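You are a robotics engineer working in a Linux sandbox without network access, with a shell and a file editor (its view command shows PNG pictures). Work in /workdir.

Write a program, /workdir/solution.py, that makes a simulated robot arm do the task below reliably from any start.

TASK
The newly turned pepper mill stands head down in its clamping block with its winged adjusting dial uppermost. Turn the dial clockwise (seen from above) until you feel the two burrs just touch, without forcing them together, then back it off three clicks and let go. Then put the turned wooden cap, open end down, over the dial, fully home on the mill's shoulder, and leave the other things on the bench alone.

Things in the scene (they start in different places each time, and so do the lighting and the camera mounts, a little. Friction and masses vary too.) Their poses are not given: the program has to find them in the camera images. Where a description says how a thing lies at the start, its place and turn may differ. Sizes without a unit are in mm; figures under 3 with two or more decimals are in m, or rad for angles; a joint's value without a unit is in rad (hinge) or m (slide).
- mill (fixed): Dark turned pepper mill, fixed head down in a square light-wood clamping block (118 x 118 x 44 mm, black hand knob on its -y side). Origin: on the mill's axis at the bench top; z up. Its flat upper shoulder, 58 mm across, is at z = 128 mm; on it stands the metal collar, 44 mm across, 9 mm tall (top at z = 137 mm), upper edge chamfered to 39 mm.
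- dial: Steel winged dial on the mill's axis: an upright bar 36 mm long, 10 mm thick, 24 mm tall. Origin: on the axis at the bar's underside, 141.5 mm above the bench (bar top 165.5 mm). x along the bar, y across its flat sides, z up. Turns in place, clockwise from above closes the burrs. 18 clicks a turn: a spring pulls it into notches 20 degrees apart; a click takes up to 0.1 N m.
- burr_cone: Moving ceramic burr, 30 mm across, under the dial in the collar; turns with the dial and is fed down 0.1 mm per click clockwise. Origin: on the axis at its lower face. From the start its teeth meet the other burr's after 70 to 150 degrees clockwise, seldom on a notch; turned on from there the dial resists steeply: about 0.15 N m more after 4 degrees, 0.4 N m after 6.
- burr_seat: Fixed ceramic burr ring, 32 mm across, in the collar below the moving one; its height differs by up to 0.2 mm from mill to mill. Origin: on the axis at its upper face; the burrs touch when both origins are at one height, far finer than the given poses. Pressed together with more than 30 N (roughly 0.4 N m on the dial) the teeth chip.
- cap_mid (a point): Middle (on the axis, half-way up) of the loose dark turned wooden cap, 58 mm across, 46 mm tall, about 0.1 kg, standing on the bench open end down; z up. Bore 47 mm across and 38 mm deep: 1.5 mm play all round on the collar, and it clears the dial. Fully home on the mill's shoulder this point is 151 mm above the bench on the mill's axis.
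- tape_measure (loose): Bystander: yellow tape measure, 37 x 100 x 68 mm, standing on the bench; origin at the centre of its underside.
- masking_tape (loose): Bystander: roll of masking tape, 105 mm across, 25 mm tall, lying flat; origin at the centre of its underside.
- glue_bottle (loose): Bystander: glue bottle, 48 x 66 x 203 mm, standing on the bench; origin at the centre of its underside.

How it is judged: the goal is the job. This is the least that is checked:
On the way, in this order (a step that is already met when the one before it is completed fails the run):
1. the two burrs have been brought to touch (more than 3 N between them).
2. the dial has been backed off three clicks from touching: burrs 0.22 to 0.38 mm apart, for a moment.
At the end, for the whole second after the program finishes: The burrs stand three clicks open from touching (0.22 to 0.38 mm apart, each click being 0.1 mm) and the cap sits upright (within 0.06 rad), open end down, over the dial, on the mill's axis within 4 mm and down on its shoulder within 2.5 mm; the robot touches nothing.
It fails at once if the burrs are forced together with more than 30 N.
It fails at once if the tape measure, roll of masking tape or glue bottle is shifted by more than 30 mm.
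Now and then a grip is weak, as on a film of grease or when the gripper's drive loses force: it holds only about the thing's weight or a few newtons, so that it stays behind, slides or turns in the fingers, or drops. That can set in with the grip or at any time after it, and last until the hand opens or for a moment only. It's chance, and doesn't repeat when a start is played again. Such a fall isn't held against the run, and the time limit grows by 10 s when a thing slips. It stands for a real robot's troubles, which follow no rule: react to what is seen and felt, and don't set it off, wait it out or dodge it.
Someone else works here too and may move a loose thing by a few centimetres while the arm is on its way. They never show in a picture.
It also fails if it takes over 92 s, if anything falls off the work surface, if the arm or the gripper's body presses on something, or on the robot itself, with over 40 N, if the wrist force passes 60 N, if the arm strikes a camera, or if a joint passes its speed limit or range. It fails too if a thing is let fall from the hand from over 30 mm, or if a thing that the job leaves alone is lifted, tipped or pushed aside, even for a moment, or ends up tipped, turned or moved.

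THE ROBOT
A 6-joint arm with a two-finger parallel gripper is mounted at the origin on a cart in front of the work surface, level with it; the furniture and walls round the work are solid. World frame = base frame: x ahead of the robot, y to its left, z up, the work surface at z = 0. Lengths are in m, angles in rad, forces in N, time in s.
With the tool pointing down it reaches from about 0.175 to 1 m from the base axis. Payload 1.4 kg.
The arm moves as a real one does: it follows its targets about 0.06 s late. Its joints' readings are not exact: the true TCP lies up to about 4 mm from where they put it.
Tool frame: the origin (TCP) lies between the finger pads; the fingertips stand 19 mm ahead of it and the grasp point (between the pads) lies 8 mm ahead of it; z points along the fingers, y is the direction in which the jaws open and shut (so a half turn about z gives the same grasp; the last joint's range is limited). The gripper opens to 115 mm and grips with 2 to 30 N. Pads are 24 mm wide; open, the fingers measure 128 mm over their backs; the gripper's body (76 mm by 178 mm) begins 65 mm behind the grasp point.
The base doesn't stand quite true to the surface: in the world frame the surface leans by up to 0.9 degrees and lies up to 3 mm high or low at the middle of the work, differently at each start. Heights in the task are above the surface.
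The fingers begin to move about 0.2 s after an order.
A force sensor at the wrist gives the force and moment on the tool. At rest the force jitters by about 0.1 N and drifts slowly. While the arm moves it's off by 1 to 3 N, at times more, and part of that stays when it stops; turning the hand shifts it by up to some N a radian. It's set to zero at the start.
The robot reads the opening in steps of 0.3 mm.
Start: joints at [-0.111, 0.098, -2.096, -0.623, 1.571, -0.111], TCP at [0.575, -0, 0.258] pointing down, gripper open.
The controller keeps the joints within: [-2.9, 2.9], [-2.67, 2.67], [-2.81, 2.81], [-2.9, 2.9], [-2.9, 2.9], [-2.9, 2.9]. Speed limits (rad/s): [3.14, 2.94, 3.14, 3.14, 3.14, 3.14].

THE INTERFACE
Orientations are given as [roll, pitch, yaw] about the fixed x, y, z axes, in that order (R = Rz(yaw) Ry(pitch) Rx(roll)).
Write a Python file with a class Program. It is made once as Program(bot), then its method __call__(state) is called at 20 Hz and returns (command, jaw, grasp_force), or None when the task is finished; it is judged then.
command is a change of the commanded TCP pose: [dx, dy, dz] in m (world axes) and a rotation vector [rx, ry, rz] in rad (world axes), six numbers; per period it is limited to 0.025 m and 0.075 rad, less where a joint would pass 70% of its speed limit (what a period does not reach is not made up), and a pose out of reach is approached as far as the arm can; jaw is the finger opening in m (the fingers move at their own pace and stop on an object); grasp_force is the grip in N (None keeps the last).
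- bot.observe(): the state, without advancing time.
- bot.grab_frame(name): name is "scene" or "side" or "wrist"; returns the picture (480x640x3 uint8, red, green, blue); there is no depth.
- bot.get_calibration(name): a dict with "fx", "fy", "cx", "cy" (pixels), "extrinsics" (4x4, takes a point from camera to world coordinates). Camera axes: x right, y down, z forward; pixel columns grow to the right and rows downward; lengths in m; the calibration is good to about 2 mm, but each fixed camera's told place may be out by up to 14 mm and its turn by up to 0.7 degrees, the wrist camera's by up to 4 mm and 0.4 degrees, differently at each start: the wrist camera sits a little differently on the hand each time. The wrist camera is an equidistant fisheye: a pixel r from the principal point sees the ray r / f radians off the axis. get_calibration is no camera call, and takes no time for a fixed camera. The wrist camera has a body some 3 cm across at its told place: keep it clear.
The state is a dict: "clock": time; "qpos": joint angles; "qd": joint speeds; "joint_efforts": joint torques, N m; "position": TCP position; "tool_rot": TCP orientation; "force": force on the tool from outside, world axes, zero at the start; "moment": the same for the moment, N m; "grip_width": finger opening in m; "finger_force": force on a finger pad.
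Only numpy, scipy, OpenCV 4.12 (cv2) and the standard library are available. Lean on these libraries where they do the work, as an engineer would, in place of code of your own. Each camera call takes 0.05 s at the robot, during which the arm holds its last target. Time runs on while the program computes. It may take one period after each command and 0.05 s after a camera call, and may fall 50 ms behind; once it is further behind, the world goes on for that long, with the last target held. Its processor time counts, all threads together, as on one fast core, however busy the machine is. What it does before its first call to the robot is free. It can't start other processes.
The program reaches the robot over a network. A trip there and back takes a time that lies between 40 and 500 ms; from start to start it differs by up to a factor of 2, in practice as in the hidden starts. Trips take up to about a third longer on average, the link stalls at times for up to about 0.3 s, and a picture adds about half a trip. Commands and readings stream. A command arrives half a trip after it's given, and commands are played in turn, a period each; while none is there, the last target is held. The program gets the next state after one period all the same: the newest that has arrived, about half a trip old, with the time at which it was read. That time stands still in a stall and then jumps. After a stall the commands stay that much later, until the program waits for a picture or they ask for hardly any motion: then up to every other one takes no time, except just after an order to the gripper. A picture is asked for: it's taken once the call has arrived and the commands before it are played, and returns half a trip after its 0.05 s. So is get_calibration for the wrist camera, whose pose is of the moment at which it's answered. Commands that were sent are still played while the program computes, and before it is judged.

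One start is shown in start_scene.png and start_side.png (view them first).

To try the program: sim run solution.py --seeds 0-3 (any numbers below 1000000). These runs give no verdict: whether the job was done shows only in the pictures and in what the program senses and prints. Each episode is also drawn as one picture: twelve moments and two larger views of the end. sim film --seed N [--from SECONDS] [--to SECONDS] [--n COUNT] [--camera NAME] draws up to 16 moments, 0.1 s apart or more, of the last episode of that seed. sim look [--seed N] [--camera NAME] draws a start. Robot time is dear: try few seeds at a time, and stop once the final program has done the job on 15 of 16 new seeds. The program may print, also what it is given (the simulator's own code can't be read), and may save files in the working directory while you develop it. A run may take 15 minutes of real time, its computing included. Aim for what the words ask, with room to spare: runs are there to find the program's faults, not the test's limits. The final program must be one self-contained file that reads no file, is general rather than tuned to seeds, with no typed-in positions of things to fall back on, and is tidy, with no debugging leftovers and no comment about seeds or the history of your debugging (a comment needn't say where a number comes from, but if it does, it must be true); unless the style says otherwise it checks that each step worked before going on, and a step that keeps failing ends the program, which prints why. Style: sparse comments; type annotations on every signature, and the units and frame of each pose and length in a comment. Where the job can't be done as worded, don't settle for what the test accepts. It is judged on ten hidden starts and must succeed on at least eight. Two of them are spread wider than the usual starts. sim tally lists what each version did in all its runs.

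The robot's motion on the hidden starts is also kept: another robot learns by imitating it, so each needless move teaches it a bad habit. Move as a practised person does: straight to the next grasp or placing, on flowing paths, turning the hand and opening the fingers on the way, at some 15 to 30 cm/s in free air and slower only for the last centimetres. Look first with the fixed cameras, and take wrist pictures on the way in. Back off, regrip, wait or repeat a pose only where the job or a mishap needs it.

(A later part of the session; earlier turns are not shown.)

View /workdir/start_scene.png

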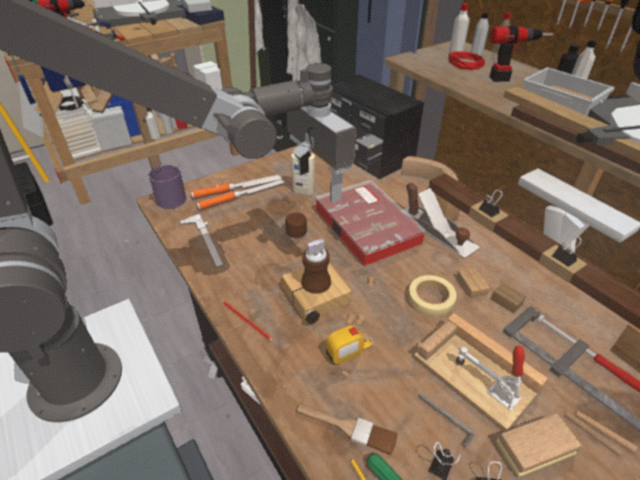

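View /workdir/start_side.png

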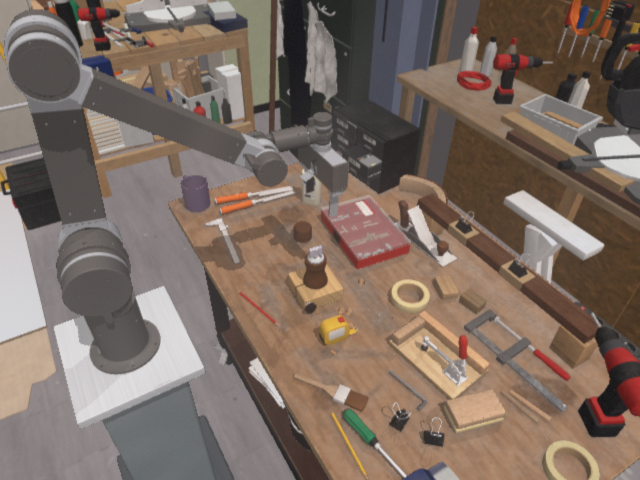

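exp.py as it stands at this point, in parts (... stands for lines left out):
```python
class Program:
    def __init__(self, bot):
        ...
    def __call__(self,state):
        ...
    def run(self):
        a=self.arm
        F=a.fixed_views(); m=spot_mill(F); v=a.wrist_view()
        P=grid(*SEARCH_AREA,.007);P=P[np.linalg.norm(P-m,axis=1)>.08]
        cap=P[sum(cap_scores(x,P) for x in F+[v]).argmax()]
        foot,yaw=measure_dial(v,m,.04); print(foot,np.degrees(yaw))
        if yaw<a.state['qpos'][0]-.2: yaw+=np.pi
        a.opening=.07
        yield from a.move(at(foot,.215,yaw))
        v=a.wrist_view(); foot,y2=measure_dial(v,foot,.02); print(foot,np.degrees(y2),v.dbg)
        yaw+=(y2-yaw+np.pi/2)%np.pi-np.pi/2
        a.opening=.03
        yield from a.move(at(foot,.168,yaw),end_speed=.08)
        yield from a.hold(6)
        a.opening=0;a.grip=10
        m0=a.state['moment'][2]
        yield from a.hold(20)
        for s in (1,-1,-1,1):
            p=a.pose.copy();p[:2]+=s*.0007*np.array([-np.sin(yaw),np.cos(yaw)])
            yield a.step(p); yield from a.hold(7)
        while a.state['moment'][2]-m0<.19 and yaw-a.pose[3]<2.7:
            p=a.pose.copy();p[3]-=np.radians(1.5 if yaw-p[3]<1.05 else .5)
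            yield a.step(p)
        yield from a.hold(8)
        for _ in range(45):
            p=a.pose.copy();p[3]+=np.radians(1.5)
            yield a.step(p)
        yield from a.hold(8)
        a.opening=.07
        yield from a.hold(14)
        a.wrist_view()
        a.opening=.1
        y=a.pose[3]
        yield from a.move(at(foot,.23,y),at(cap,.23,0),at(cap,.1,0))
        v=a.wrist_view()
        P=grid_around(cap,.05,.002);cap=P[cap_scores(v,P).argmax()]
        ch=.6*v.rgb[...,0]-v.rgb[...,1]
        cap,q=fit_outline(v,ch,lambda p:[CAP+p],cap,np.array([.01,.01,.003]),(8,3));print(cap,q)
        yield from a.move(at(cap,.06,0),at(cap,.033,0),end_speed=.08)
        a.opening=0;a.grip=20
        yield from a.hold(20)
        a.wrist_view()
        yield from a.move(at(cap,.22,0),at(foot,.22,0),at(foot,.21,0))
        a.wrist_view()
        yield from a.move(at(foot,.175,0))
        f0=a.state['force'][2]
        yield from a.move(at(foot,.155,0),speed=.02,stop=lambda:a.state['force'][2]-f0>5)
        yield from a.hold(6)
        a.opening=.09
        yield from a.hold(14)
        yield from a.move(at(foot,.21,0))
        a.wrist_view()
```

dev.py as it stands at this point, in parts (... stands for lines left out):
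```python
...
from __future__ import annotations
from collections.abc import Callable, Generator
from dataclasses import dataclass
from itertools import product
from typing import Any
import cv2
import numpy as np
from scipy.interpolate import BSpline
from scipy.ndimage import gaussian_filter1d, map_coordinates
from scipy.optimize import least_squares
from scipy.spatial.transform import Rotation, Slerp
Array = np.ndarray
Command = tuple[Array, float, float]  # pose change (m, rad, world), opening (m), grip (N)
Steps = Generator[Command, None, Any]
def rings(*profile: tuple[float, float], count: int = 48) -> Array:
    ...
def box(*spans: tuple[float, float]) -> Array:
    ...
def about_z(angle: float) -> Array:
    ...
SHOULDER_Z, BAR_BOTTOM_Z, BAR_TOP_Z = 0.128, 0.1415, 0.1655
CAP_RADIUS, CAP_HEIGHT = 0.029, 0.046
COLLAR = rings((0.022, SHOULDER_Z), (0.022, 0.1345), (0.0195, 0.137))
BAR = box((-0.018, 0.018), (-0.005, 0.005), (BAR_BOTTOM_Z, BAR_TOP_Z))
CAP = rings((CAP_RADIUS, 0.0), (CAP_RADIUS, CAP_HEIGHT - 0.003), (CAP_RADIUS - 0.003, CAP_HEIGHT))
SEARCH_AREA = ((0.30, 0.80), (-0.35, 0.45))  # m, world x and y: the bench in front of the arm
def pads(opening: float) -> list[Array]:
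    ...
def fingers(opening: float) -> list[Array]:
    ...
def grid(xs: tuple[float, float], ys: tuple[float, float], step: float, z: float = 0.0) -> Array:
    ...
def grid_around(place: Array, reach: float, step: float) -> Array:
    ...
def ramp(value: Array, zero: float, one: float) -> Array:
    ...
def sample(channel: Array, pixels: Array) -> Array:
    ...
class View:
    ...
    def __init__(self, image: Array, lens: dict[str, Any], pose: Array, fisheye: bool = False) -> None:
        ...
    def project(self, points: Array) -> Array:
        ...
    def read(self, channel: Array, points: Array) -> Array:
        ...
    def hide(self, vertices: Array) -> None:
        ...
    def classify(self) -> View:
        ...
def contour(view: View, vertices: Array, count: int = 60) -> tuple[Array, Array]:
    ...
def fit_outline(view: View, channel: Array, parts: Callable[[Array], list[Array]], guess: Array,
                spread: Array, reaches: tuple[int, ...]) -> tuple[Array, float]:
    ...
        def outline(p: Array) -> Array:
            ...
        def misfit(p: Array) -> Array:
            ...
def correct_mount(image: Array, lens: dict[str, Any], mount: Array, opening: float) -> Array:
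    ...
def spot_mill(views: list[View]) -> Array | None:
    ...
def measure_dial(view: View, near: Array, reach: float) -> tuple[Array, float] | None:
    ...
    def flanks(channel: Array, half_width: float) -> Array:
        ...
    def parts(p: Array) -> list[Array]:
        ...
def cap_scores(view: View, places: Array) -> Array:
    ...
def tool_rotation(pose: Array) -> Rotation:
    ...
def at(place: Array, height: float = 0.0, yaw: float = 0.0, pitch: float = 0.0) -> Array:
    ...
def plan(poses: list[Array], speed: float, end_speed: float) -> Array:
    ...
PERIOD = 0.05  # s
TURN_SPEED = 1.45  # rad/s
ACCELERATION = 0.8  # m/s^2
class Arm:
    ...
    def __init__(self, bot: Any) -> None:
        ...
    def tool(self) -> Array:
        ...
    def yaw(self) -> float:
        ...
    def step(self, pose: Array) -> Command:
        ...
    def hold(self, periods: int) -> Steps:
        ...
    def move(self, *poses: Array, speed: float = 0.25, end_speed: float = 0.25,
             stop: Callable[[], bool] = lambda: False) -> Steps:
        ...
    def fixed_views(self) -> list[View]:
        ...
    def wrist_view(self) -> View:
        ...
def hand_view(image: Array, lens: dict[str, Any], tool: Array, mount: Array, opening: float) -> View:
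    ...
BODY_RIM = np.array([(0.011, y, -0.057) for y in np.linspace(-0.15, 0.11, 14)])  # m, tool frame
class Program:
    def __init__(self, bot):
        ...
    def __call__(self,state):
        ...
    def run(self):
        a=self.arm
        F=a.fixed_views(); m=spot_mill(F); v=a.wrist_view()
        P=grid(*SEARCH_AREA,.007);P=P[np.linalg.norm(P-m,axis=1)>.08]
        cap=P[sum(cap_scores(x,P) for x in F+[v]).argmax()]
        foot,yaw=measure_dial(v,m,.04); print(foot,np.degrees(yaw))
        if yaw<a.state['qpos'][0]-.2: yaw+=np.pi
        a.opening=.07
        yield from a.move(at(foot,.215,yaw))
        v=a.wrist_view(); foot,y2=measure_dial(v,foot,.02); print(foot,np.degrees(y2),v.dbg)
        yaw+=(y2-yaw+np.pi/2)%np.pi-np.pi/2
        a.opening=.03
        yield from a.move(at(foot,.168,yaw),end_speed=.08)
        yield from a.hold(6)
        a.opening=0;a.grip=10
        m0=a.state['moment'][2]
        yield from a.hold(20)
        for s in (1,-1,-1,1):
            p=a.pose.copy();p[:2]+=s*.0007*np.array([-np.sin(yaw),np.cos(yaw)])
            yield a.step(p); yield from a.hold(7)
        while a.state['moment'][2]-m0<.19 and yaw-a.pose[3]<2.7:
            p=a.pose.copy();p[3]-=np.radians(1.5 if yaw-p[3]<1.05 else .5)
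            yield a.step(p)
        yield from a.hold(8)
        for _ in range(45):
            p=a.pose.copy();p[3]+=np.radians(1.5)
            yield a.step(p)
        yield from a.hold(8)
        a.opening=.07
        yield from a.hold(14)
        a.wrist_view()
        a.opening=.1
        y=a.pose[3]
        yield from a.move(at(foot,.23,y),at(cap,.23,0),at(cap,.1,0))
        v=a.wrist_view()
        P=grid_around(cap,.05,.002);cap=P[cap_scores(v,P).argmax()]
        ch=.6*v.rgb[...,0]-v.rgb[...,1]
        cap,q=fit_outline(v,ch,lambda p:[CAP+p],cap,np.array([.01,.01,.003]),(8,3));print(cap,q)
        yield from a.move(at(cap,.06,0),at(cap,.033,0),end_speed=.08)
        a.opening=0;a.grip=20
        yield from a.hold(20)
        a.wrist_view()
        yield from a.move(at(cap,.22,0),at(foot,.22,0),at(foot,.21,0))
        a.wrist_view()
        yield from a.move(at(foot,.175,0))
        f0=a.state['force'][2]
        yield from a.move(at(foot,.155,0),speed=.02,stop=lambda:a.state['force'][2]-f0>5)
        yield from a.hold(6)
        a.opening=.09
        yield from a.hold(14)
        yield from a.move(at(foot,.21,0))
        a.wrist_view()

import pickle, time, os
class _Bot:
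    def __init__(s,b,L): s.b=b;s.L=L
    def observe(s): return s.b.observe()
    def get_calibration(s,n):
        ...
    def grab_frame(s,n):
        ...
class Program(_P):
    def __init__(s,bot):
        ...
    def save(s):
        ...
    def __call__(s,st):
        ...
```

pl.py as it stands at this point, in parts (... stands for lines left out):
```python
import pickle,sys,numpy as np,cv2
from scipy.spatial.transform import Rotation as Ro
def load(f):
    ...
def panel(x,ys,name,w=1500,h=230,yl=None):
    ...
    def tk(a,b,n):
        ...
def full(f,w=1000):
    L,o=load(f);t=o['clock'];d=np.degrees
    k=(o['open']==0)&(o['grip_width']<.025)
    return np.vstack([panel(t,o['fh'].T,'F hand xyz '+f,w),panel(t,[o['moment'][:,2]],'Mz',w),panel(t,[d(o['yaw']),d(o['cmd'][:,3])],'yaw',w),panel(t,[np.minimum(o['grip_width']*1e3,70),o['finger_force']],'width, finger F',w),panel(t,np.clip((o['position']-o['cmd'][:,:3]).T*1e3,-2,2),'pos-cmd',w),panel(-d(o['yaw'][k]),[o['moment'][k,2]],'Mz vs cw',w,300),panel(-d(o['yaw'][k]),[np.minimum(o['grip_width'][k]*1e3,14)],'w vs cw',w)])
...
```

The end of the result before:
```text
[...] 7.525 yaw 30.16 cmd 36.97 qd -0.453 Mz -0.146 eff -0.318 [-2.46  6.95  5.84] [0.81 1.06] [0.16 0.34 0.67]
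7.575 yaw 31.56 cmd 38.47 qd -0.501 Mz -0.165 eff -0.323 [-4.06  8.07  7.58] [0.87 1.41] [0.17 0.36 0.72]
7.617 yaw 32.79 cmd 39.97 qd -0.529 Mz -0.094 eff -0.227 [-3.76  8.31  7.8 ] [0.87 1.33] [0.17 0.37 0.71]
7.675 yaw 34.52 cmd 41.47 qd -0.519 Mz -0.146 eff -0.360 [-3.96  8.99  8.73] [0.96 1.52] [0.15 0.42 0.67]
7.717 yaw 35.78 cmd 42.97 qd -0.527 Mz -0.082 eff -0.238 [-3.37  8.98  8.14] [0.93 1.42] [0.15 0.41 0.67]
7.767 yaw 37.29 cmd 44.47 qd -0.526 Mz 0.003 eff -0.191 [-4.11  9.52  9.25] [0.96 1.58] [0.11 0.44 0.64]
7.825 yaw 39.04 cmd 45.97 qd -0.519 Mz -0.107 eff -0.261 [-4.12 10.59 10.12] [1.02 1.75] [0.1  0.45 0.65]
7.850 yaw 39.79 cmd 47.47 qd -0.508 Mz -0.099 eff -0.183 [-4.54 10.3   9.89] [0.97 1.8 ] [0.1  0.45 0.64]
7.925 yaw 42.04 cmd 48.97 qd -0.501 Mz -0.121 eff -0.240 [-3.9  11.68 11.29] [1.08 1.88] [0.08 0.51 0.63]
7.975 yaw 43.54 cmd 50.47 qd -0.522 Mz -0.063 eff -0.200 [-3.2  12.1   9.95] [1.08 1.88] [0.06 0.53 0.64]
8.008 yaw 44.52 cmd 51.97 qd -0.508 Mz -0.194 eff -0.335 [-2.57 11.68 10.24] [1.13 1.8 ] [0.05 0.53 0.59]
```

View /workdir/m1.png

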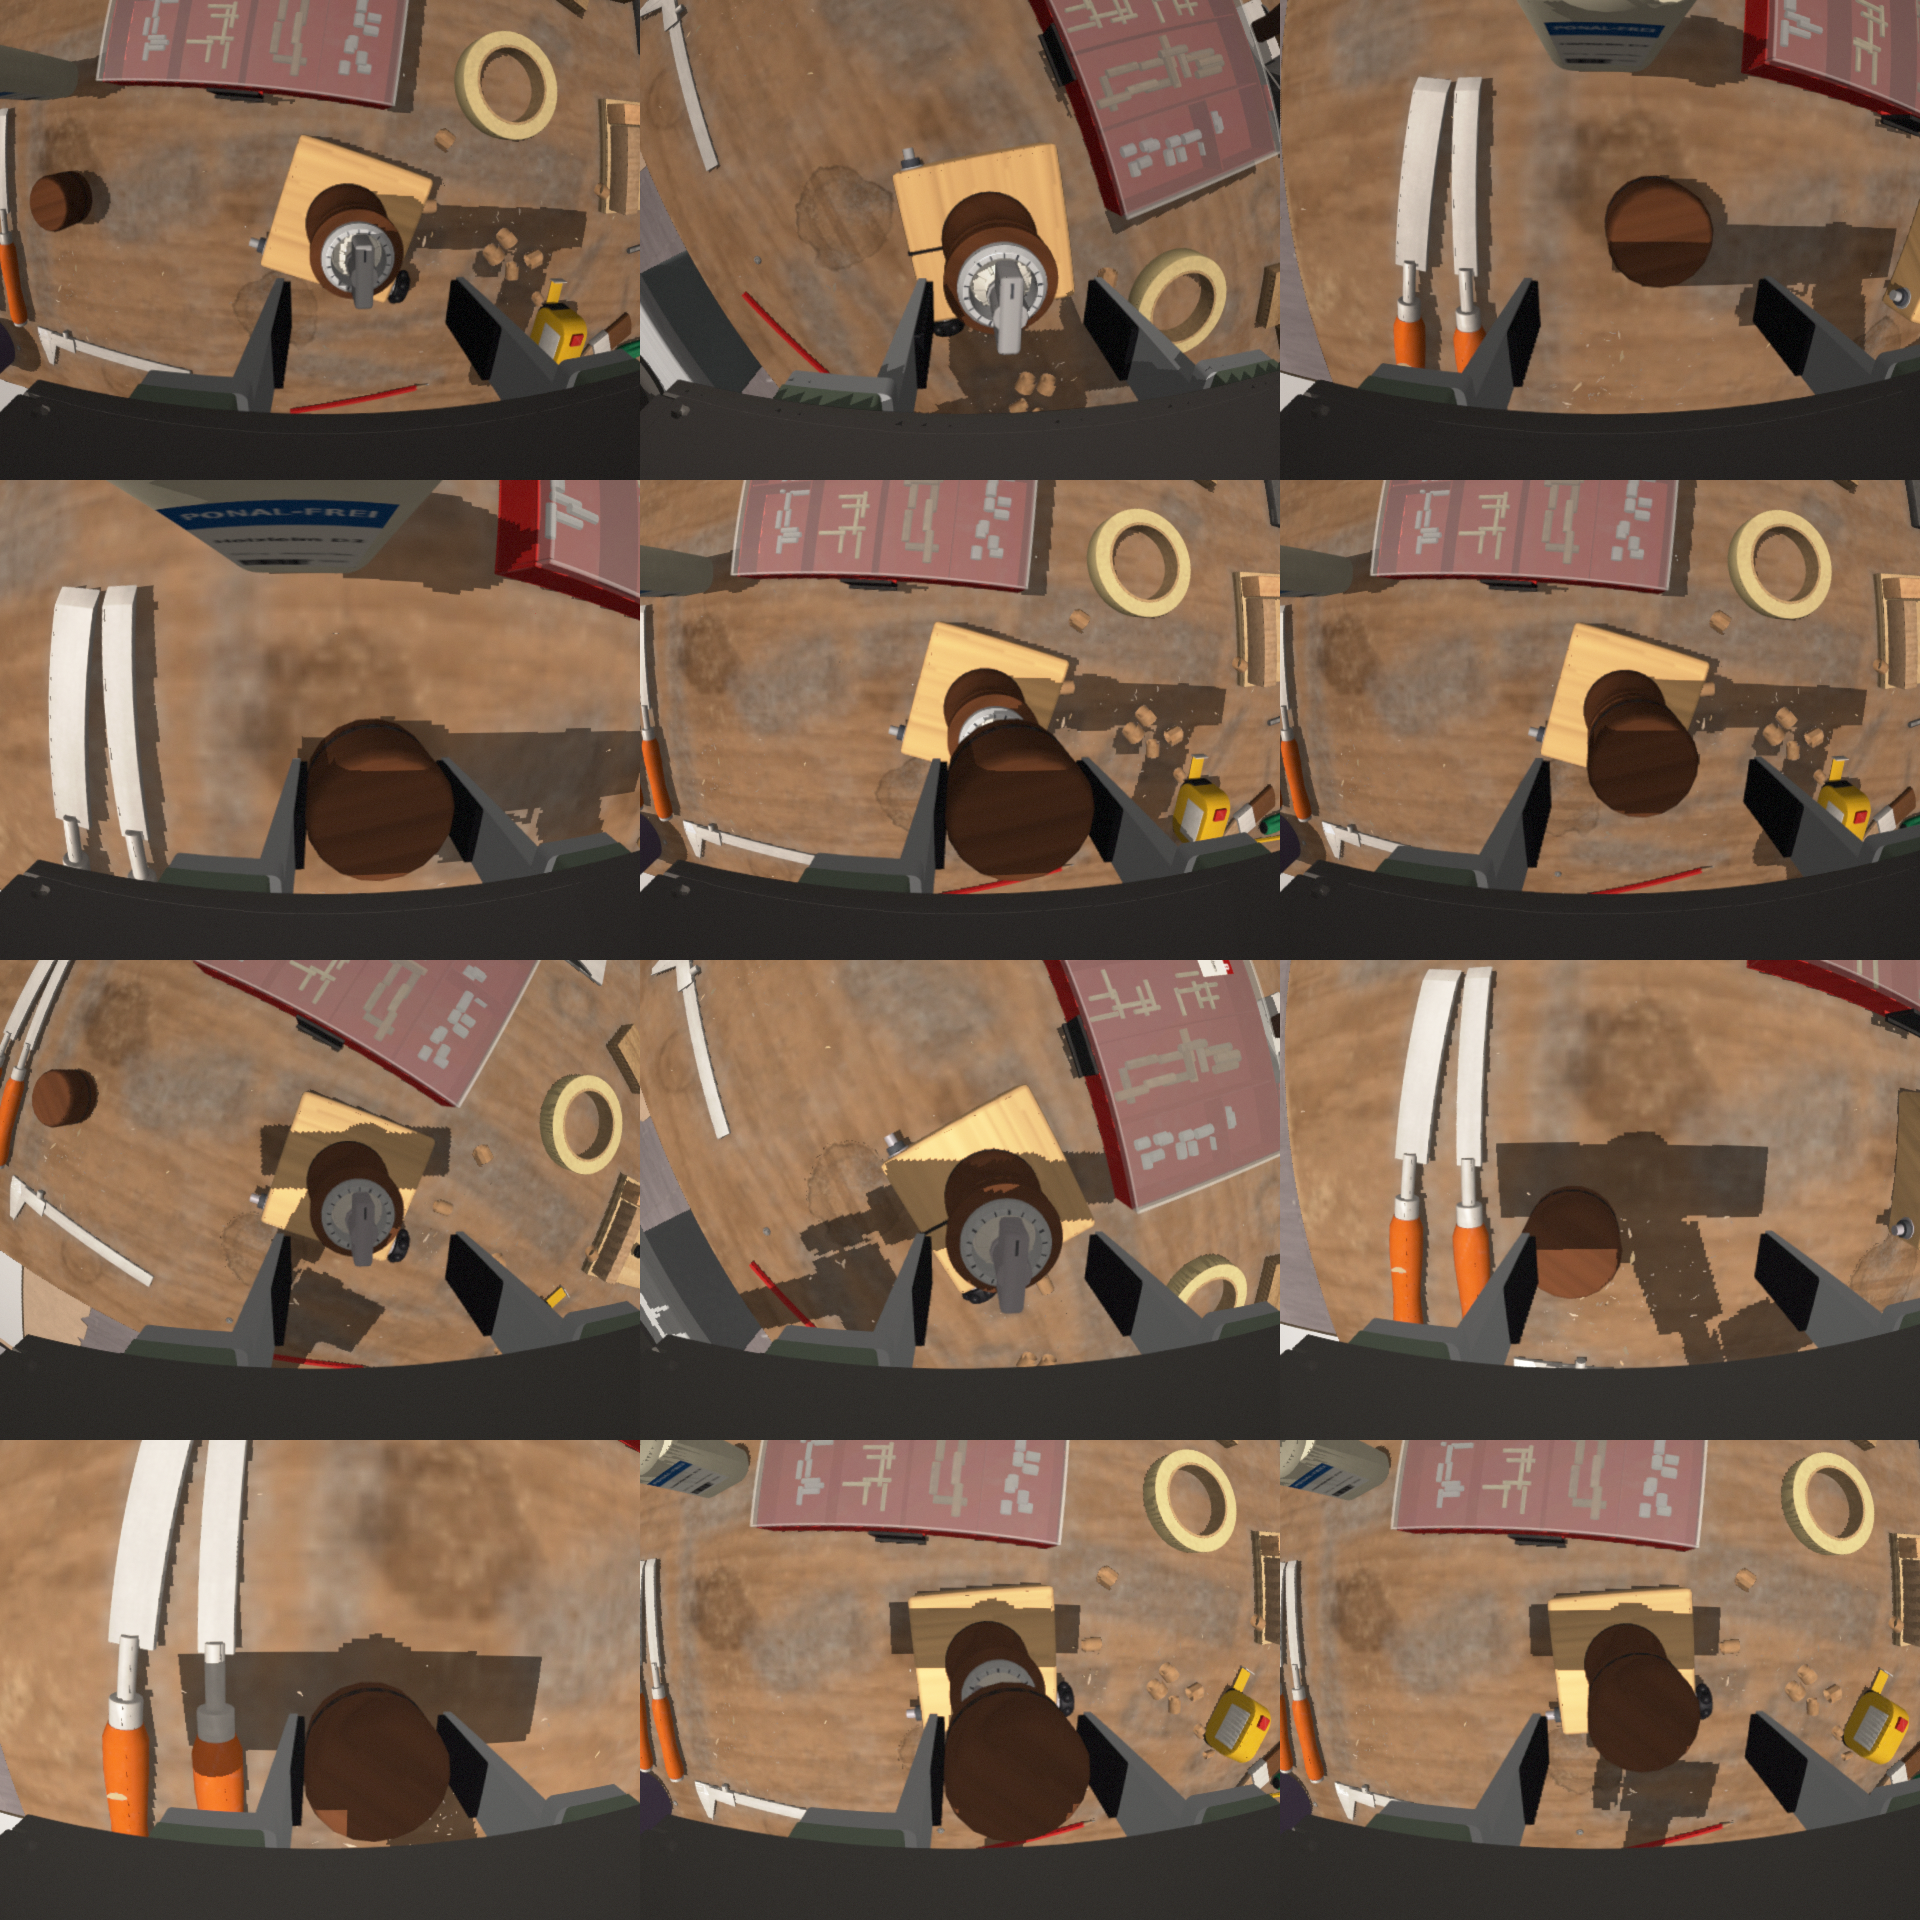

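```bash
cd /workdir; python - <<'E'
s=open('exp.py').read()
i=s.index("        yield from a.hold(6)\n        a.opening=0;a.grip=10");j=s.index("        a.opening=.07\n        yield from a.hold(14)")
s=s[:i]+'''        yield from a.hold(5)
        a.opening=0;a.grip=10
        f0=a.state['force'].copy()
        def turn(d):
            p=a.pose.copy();p[3]-=np.radians(d);p[:3]+=np.clip((a.state['force']-f0)*1.5e-5,-2e-4,2e-4)
            return a.step(p)
        for _ in range(20): yield turn(0)
        M=[0]
        while yaw-a.pose[3]<2.7:
            M.append(a.state['moment'][2])
            slow=yaw-a.pose[3]>.7
            if yaw-a.pose[3]>1.1 and np.mean(M[-3:])>.2: break
            yield turn(.35 if slow else 1)
        for _ in range(15): yield turn(0)
        for _ in range(40): yield turn(-.35)
        for _ in range(50): yield turn(-1)
        for _ in range(6): yield turn(0)
        a.opening=.07
        yield from a.hold(14)
        a.wrist_view()
'''
open('exp2.py','w').write(s)
E
cat vis.py arm.py exp2.py log.py > dev.py; sim run dev.py --seeds 4-5 | tee out.txt; python pl.py $(grep -o '/workdir/data/run.*pkl' out.txt)
```

View /workdir/m1.png

```text
seed 4: stopped at 0.63 s: the program stopped with an error, or used up its computing time (0.63 s)
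  peaks (forces smoothed over 0.04 s; joint_speed as a share of its limit): {'wrist_N': 0.02, 'joint_speed': 0.0}
  printed:
    Traceback (most recent call last):
      File "/workdir/dev.py", line 403, in __call__
        try: c=super().__call__(st)
               ~~~~~~~~~~~~~~~~^^^^
      File "/workdir/dev.py", line 350, in __call__
        return next(self.steps,None)
      File "/workdir/dev.py", line 356, in run
        foot,yaw=measure_dial(v,m,.04); print(foot,np.degrees(yaw))
        ^^^^^^^^
    TypeError: cannot unpack non-iterable NoneType object
    /workdir/data/run_217283668.pkl
seed 5: ran (19.72 s, 0.11 s of it while the program computed)
  peaks (forces smoothed over 0.04 s; joint_speed as a share of its limit): {'wrist_N': 24.12, 'joint_speed': 0.14}
  printed:
    [ 0.53110868 -0.04544611 -0.0018399 ] -11.949510557392118
    [ 0.53142684 -0.04602414 -0.00060615] -11.635019905111273 (np.float32(0.9166667), 0.9166666666666666, np.float32(1.0), np.float64(-0.24434609527920614))
    /workdir/data/run_217283666.pkl
seed 5 drawn, picture: /workdir/pics/film_20_5.png
2 run
Traceback (most recent call last):
  File "/workdir/pl.py", line 26, in <module>
    if __name__=='__main__': cv2.imwrite('m1.png',np.hstack([full(f) for f in sys.argv[1:]]))
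                                                             ~~~~^^^
  File "/workdir/pl.py", line 23, in full
    L,o=load(f);t=o['clock'];d=np.degrees
        ~~~~^^^
  File "/workdir/pl.py", line 6, in load
    o={k:g(k) for k in S[0][0]}
                       ~^^^
IndexError: list index out of range
```

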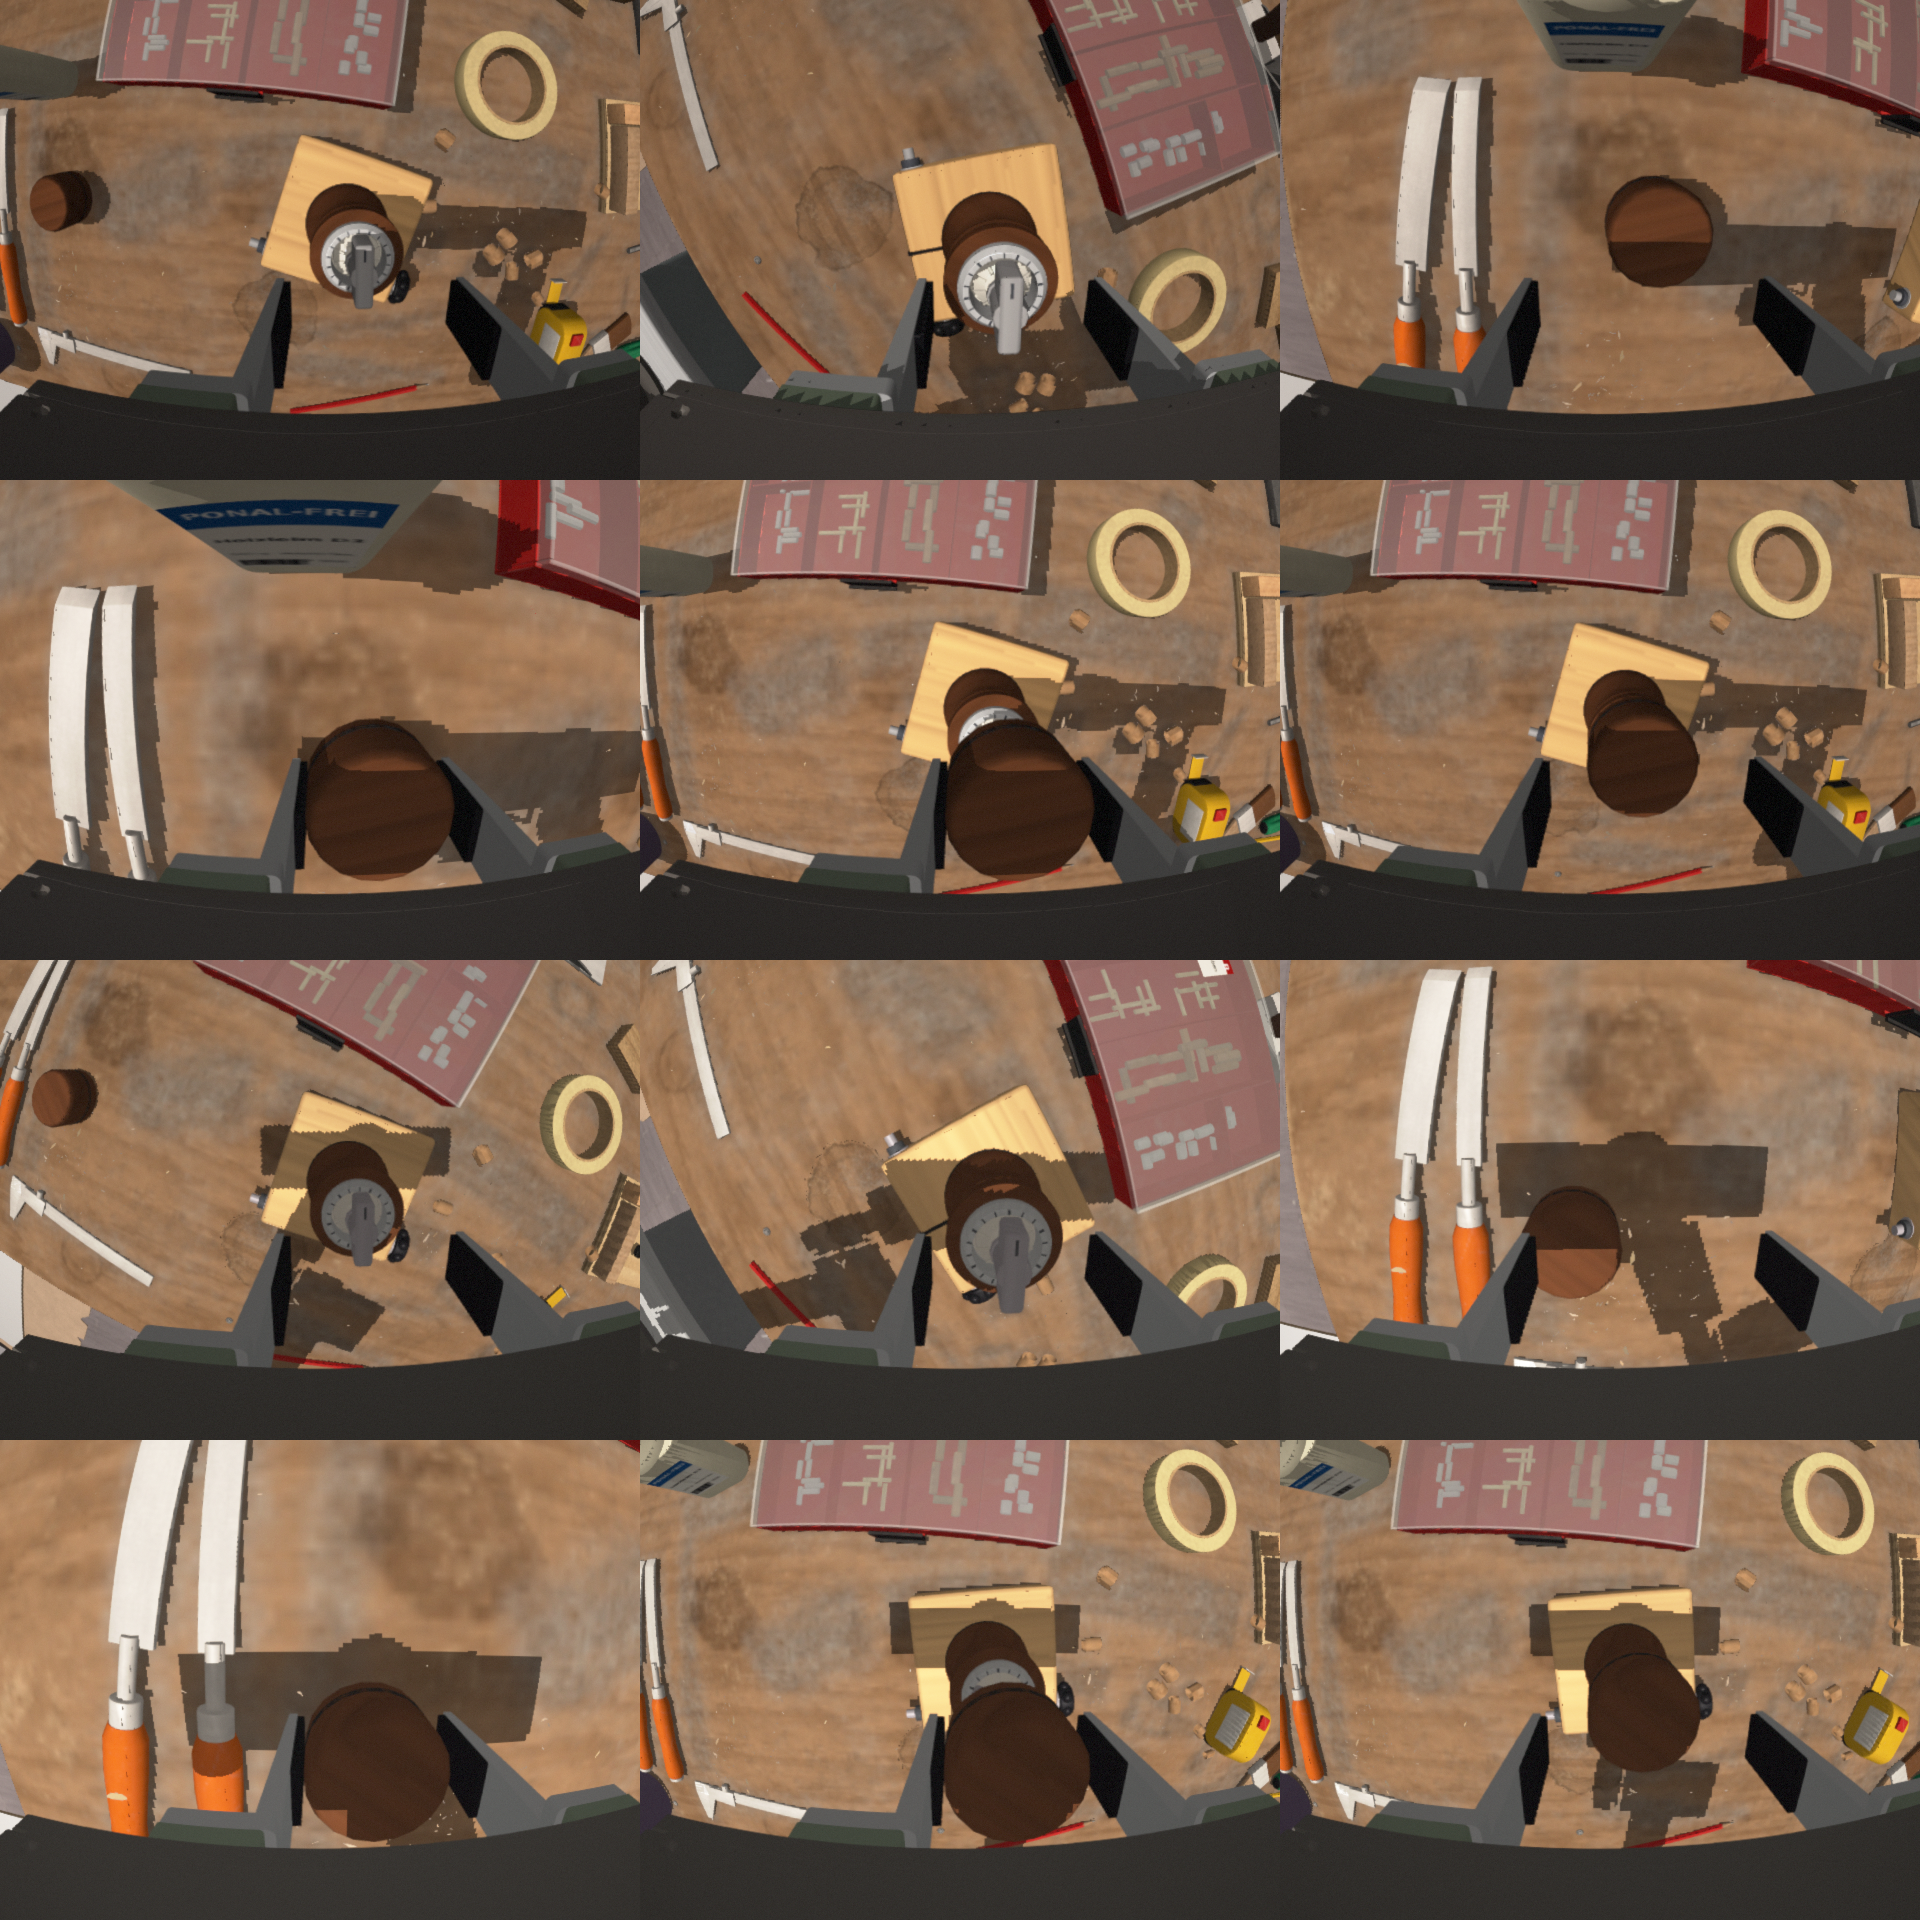

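```bash
cd /workdir; python -c "
from pl import *
cv2.imwrite('m1.png',full('data/run_217283666.pkl',1800))"
```

View /workdir/m1.png

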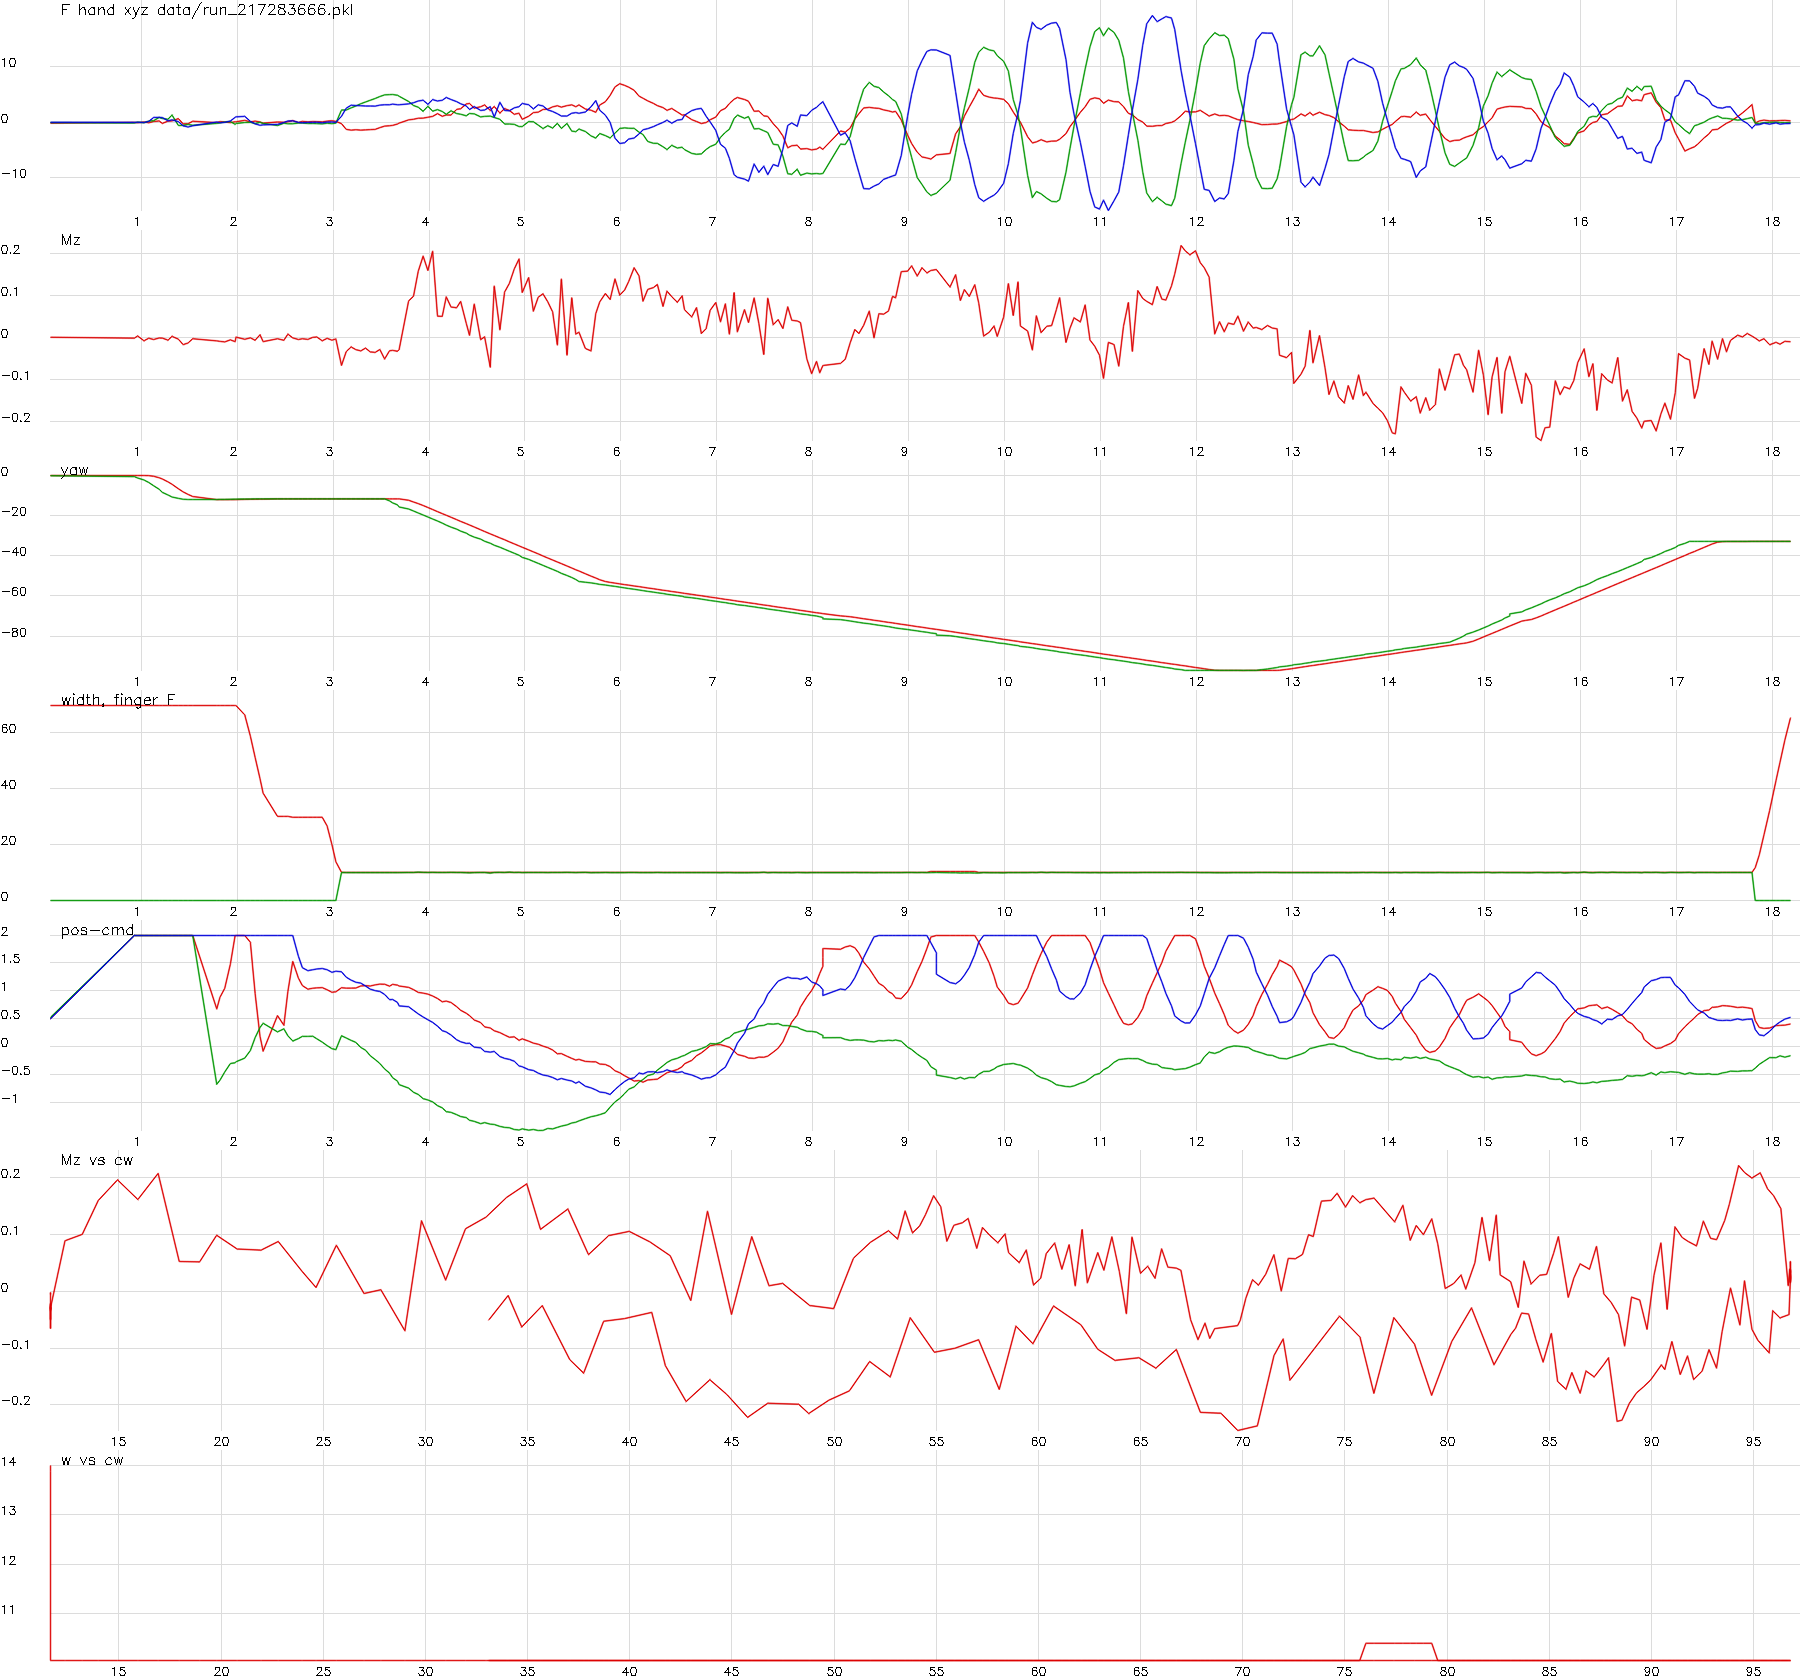

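```bash
cd /workdir; python - <<'E'
s=open('exp2.py').read()
s=s.replace("a.opening=0;a.grip=10","a.opening=0;a.grip=10 if yaw<.2 else 22")
s=s.replace("*1.5e-5,","*np.array([4e-6,1e-5,4e-6]),")
s=s.replace("np.mean(M[-3:])>.2:","(np.mean(M[-3:])>(.42 if a.grip<15 else .29) or a.state['grip_width']>.0125):")
s=s.replace("at(foot,.168,yaw),end_speed=.08","at(foot,.168,yaw),end_speed=.04")
s=s.replace("for _ in range(40): yield turn(-.35)","for _ in range(20): yield turn(-.35)").replace("range(50): yield turn(-1)","range(38): yield turn(-1.5)")
open('exp2.py','w').write(s)
s=open('pl.py').read()
s=s.replace("[o['moment'][k,2]],'Mz vs cw',w,300","[o['moment'][k,2],o['joint_efforts'][k,5]],'Mz, eff vs cw',w,500")
open('pl.py','w').write(s)
E
cat vis.py arm.py exp2.py log.py > dev.py; sim run dev.py --seeds 2-3 | tee out.txt; python pl.py $(grep -o '/workdir/data/run.*pkl' out.txt)
```

View /workdir/m1.png

```text
seed 2: ran (28.05 s, 0.09 s of it while the program computed)
  peaks (forces smoothed over 0.04 s; joint_speed as a share of its limit): {'wrist_N': 15.23, 'joint_speed': 0.18}
  printed:
    [ 5.65357067e-01 -2.87014868e-02 -5.01223413e-04] 2.2392182542947654
    [ 5.65839319e-01 -2.92776099e-02 -4.52738914e-04] 4.480918841054117 (np.float32(0.9166667), 0.9583333333333334, np.float32(1.0), np.float64(0.03490658503988659))
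    /workdir/data/run_217335269.pkl
seed 3: ran (27.97 s, 0.08 s of it while the program computed)
  peaks (forces smoothed over 0.04 s; joint_speed as a share of its limit): {'wrist_N': 11.08, 'joint_speed': 0.4}
  printed:
    [ 0.5663814  -0.00278256 -0.00086995] 24.967621627773408
    [ 0.56617963 -0.00312312 -0.00165959] 25.458798742919075 (np.float32(0.9166667), 0.9583333333333334, np.float32(1.0), np.float64(0.4188790204786391))
    /workdir/data/run_217335232.pkl
seed 2 drawn, picture: /workdir/pics/film_22_2.png
seed 3 drawn, picture: /workdir/pics/film_22_3.png
2 run
```

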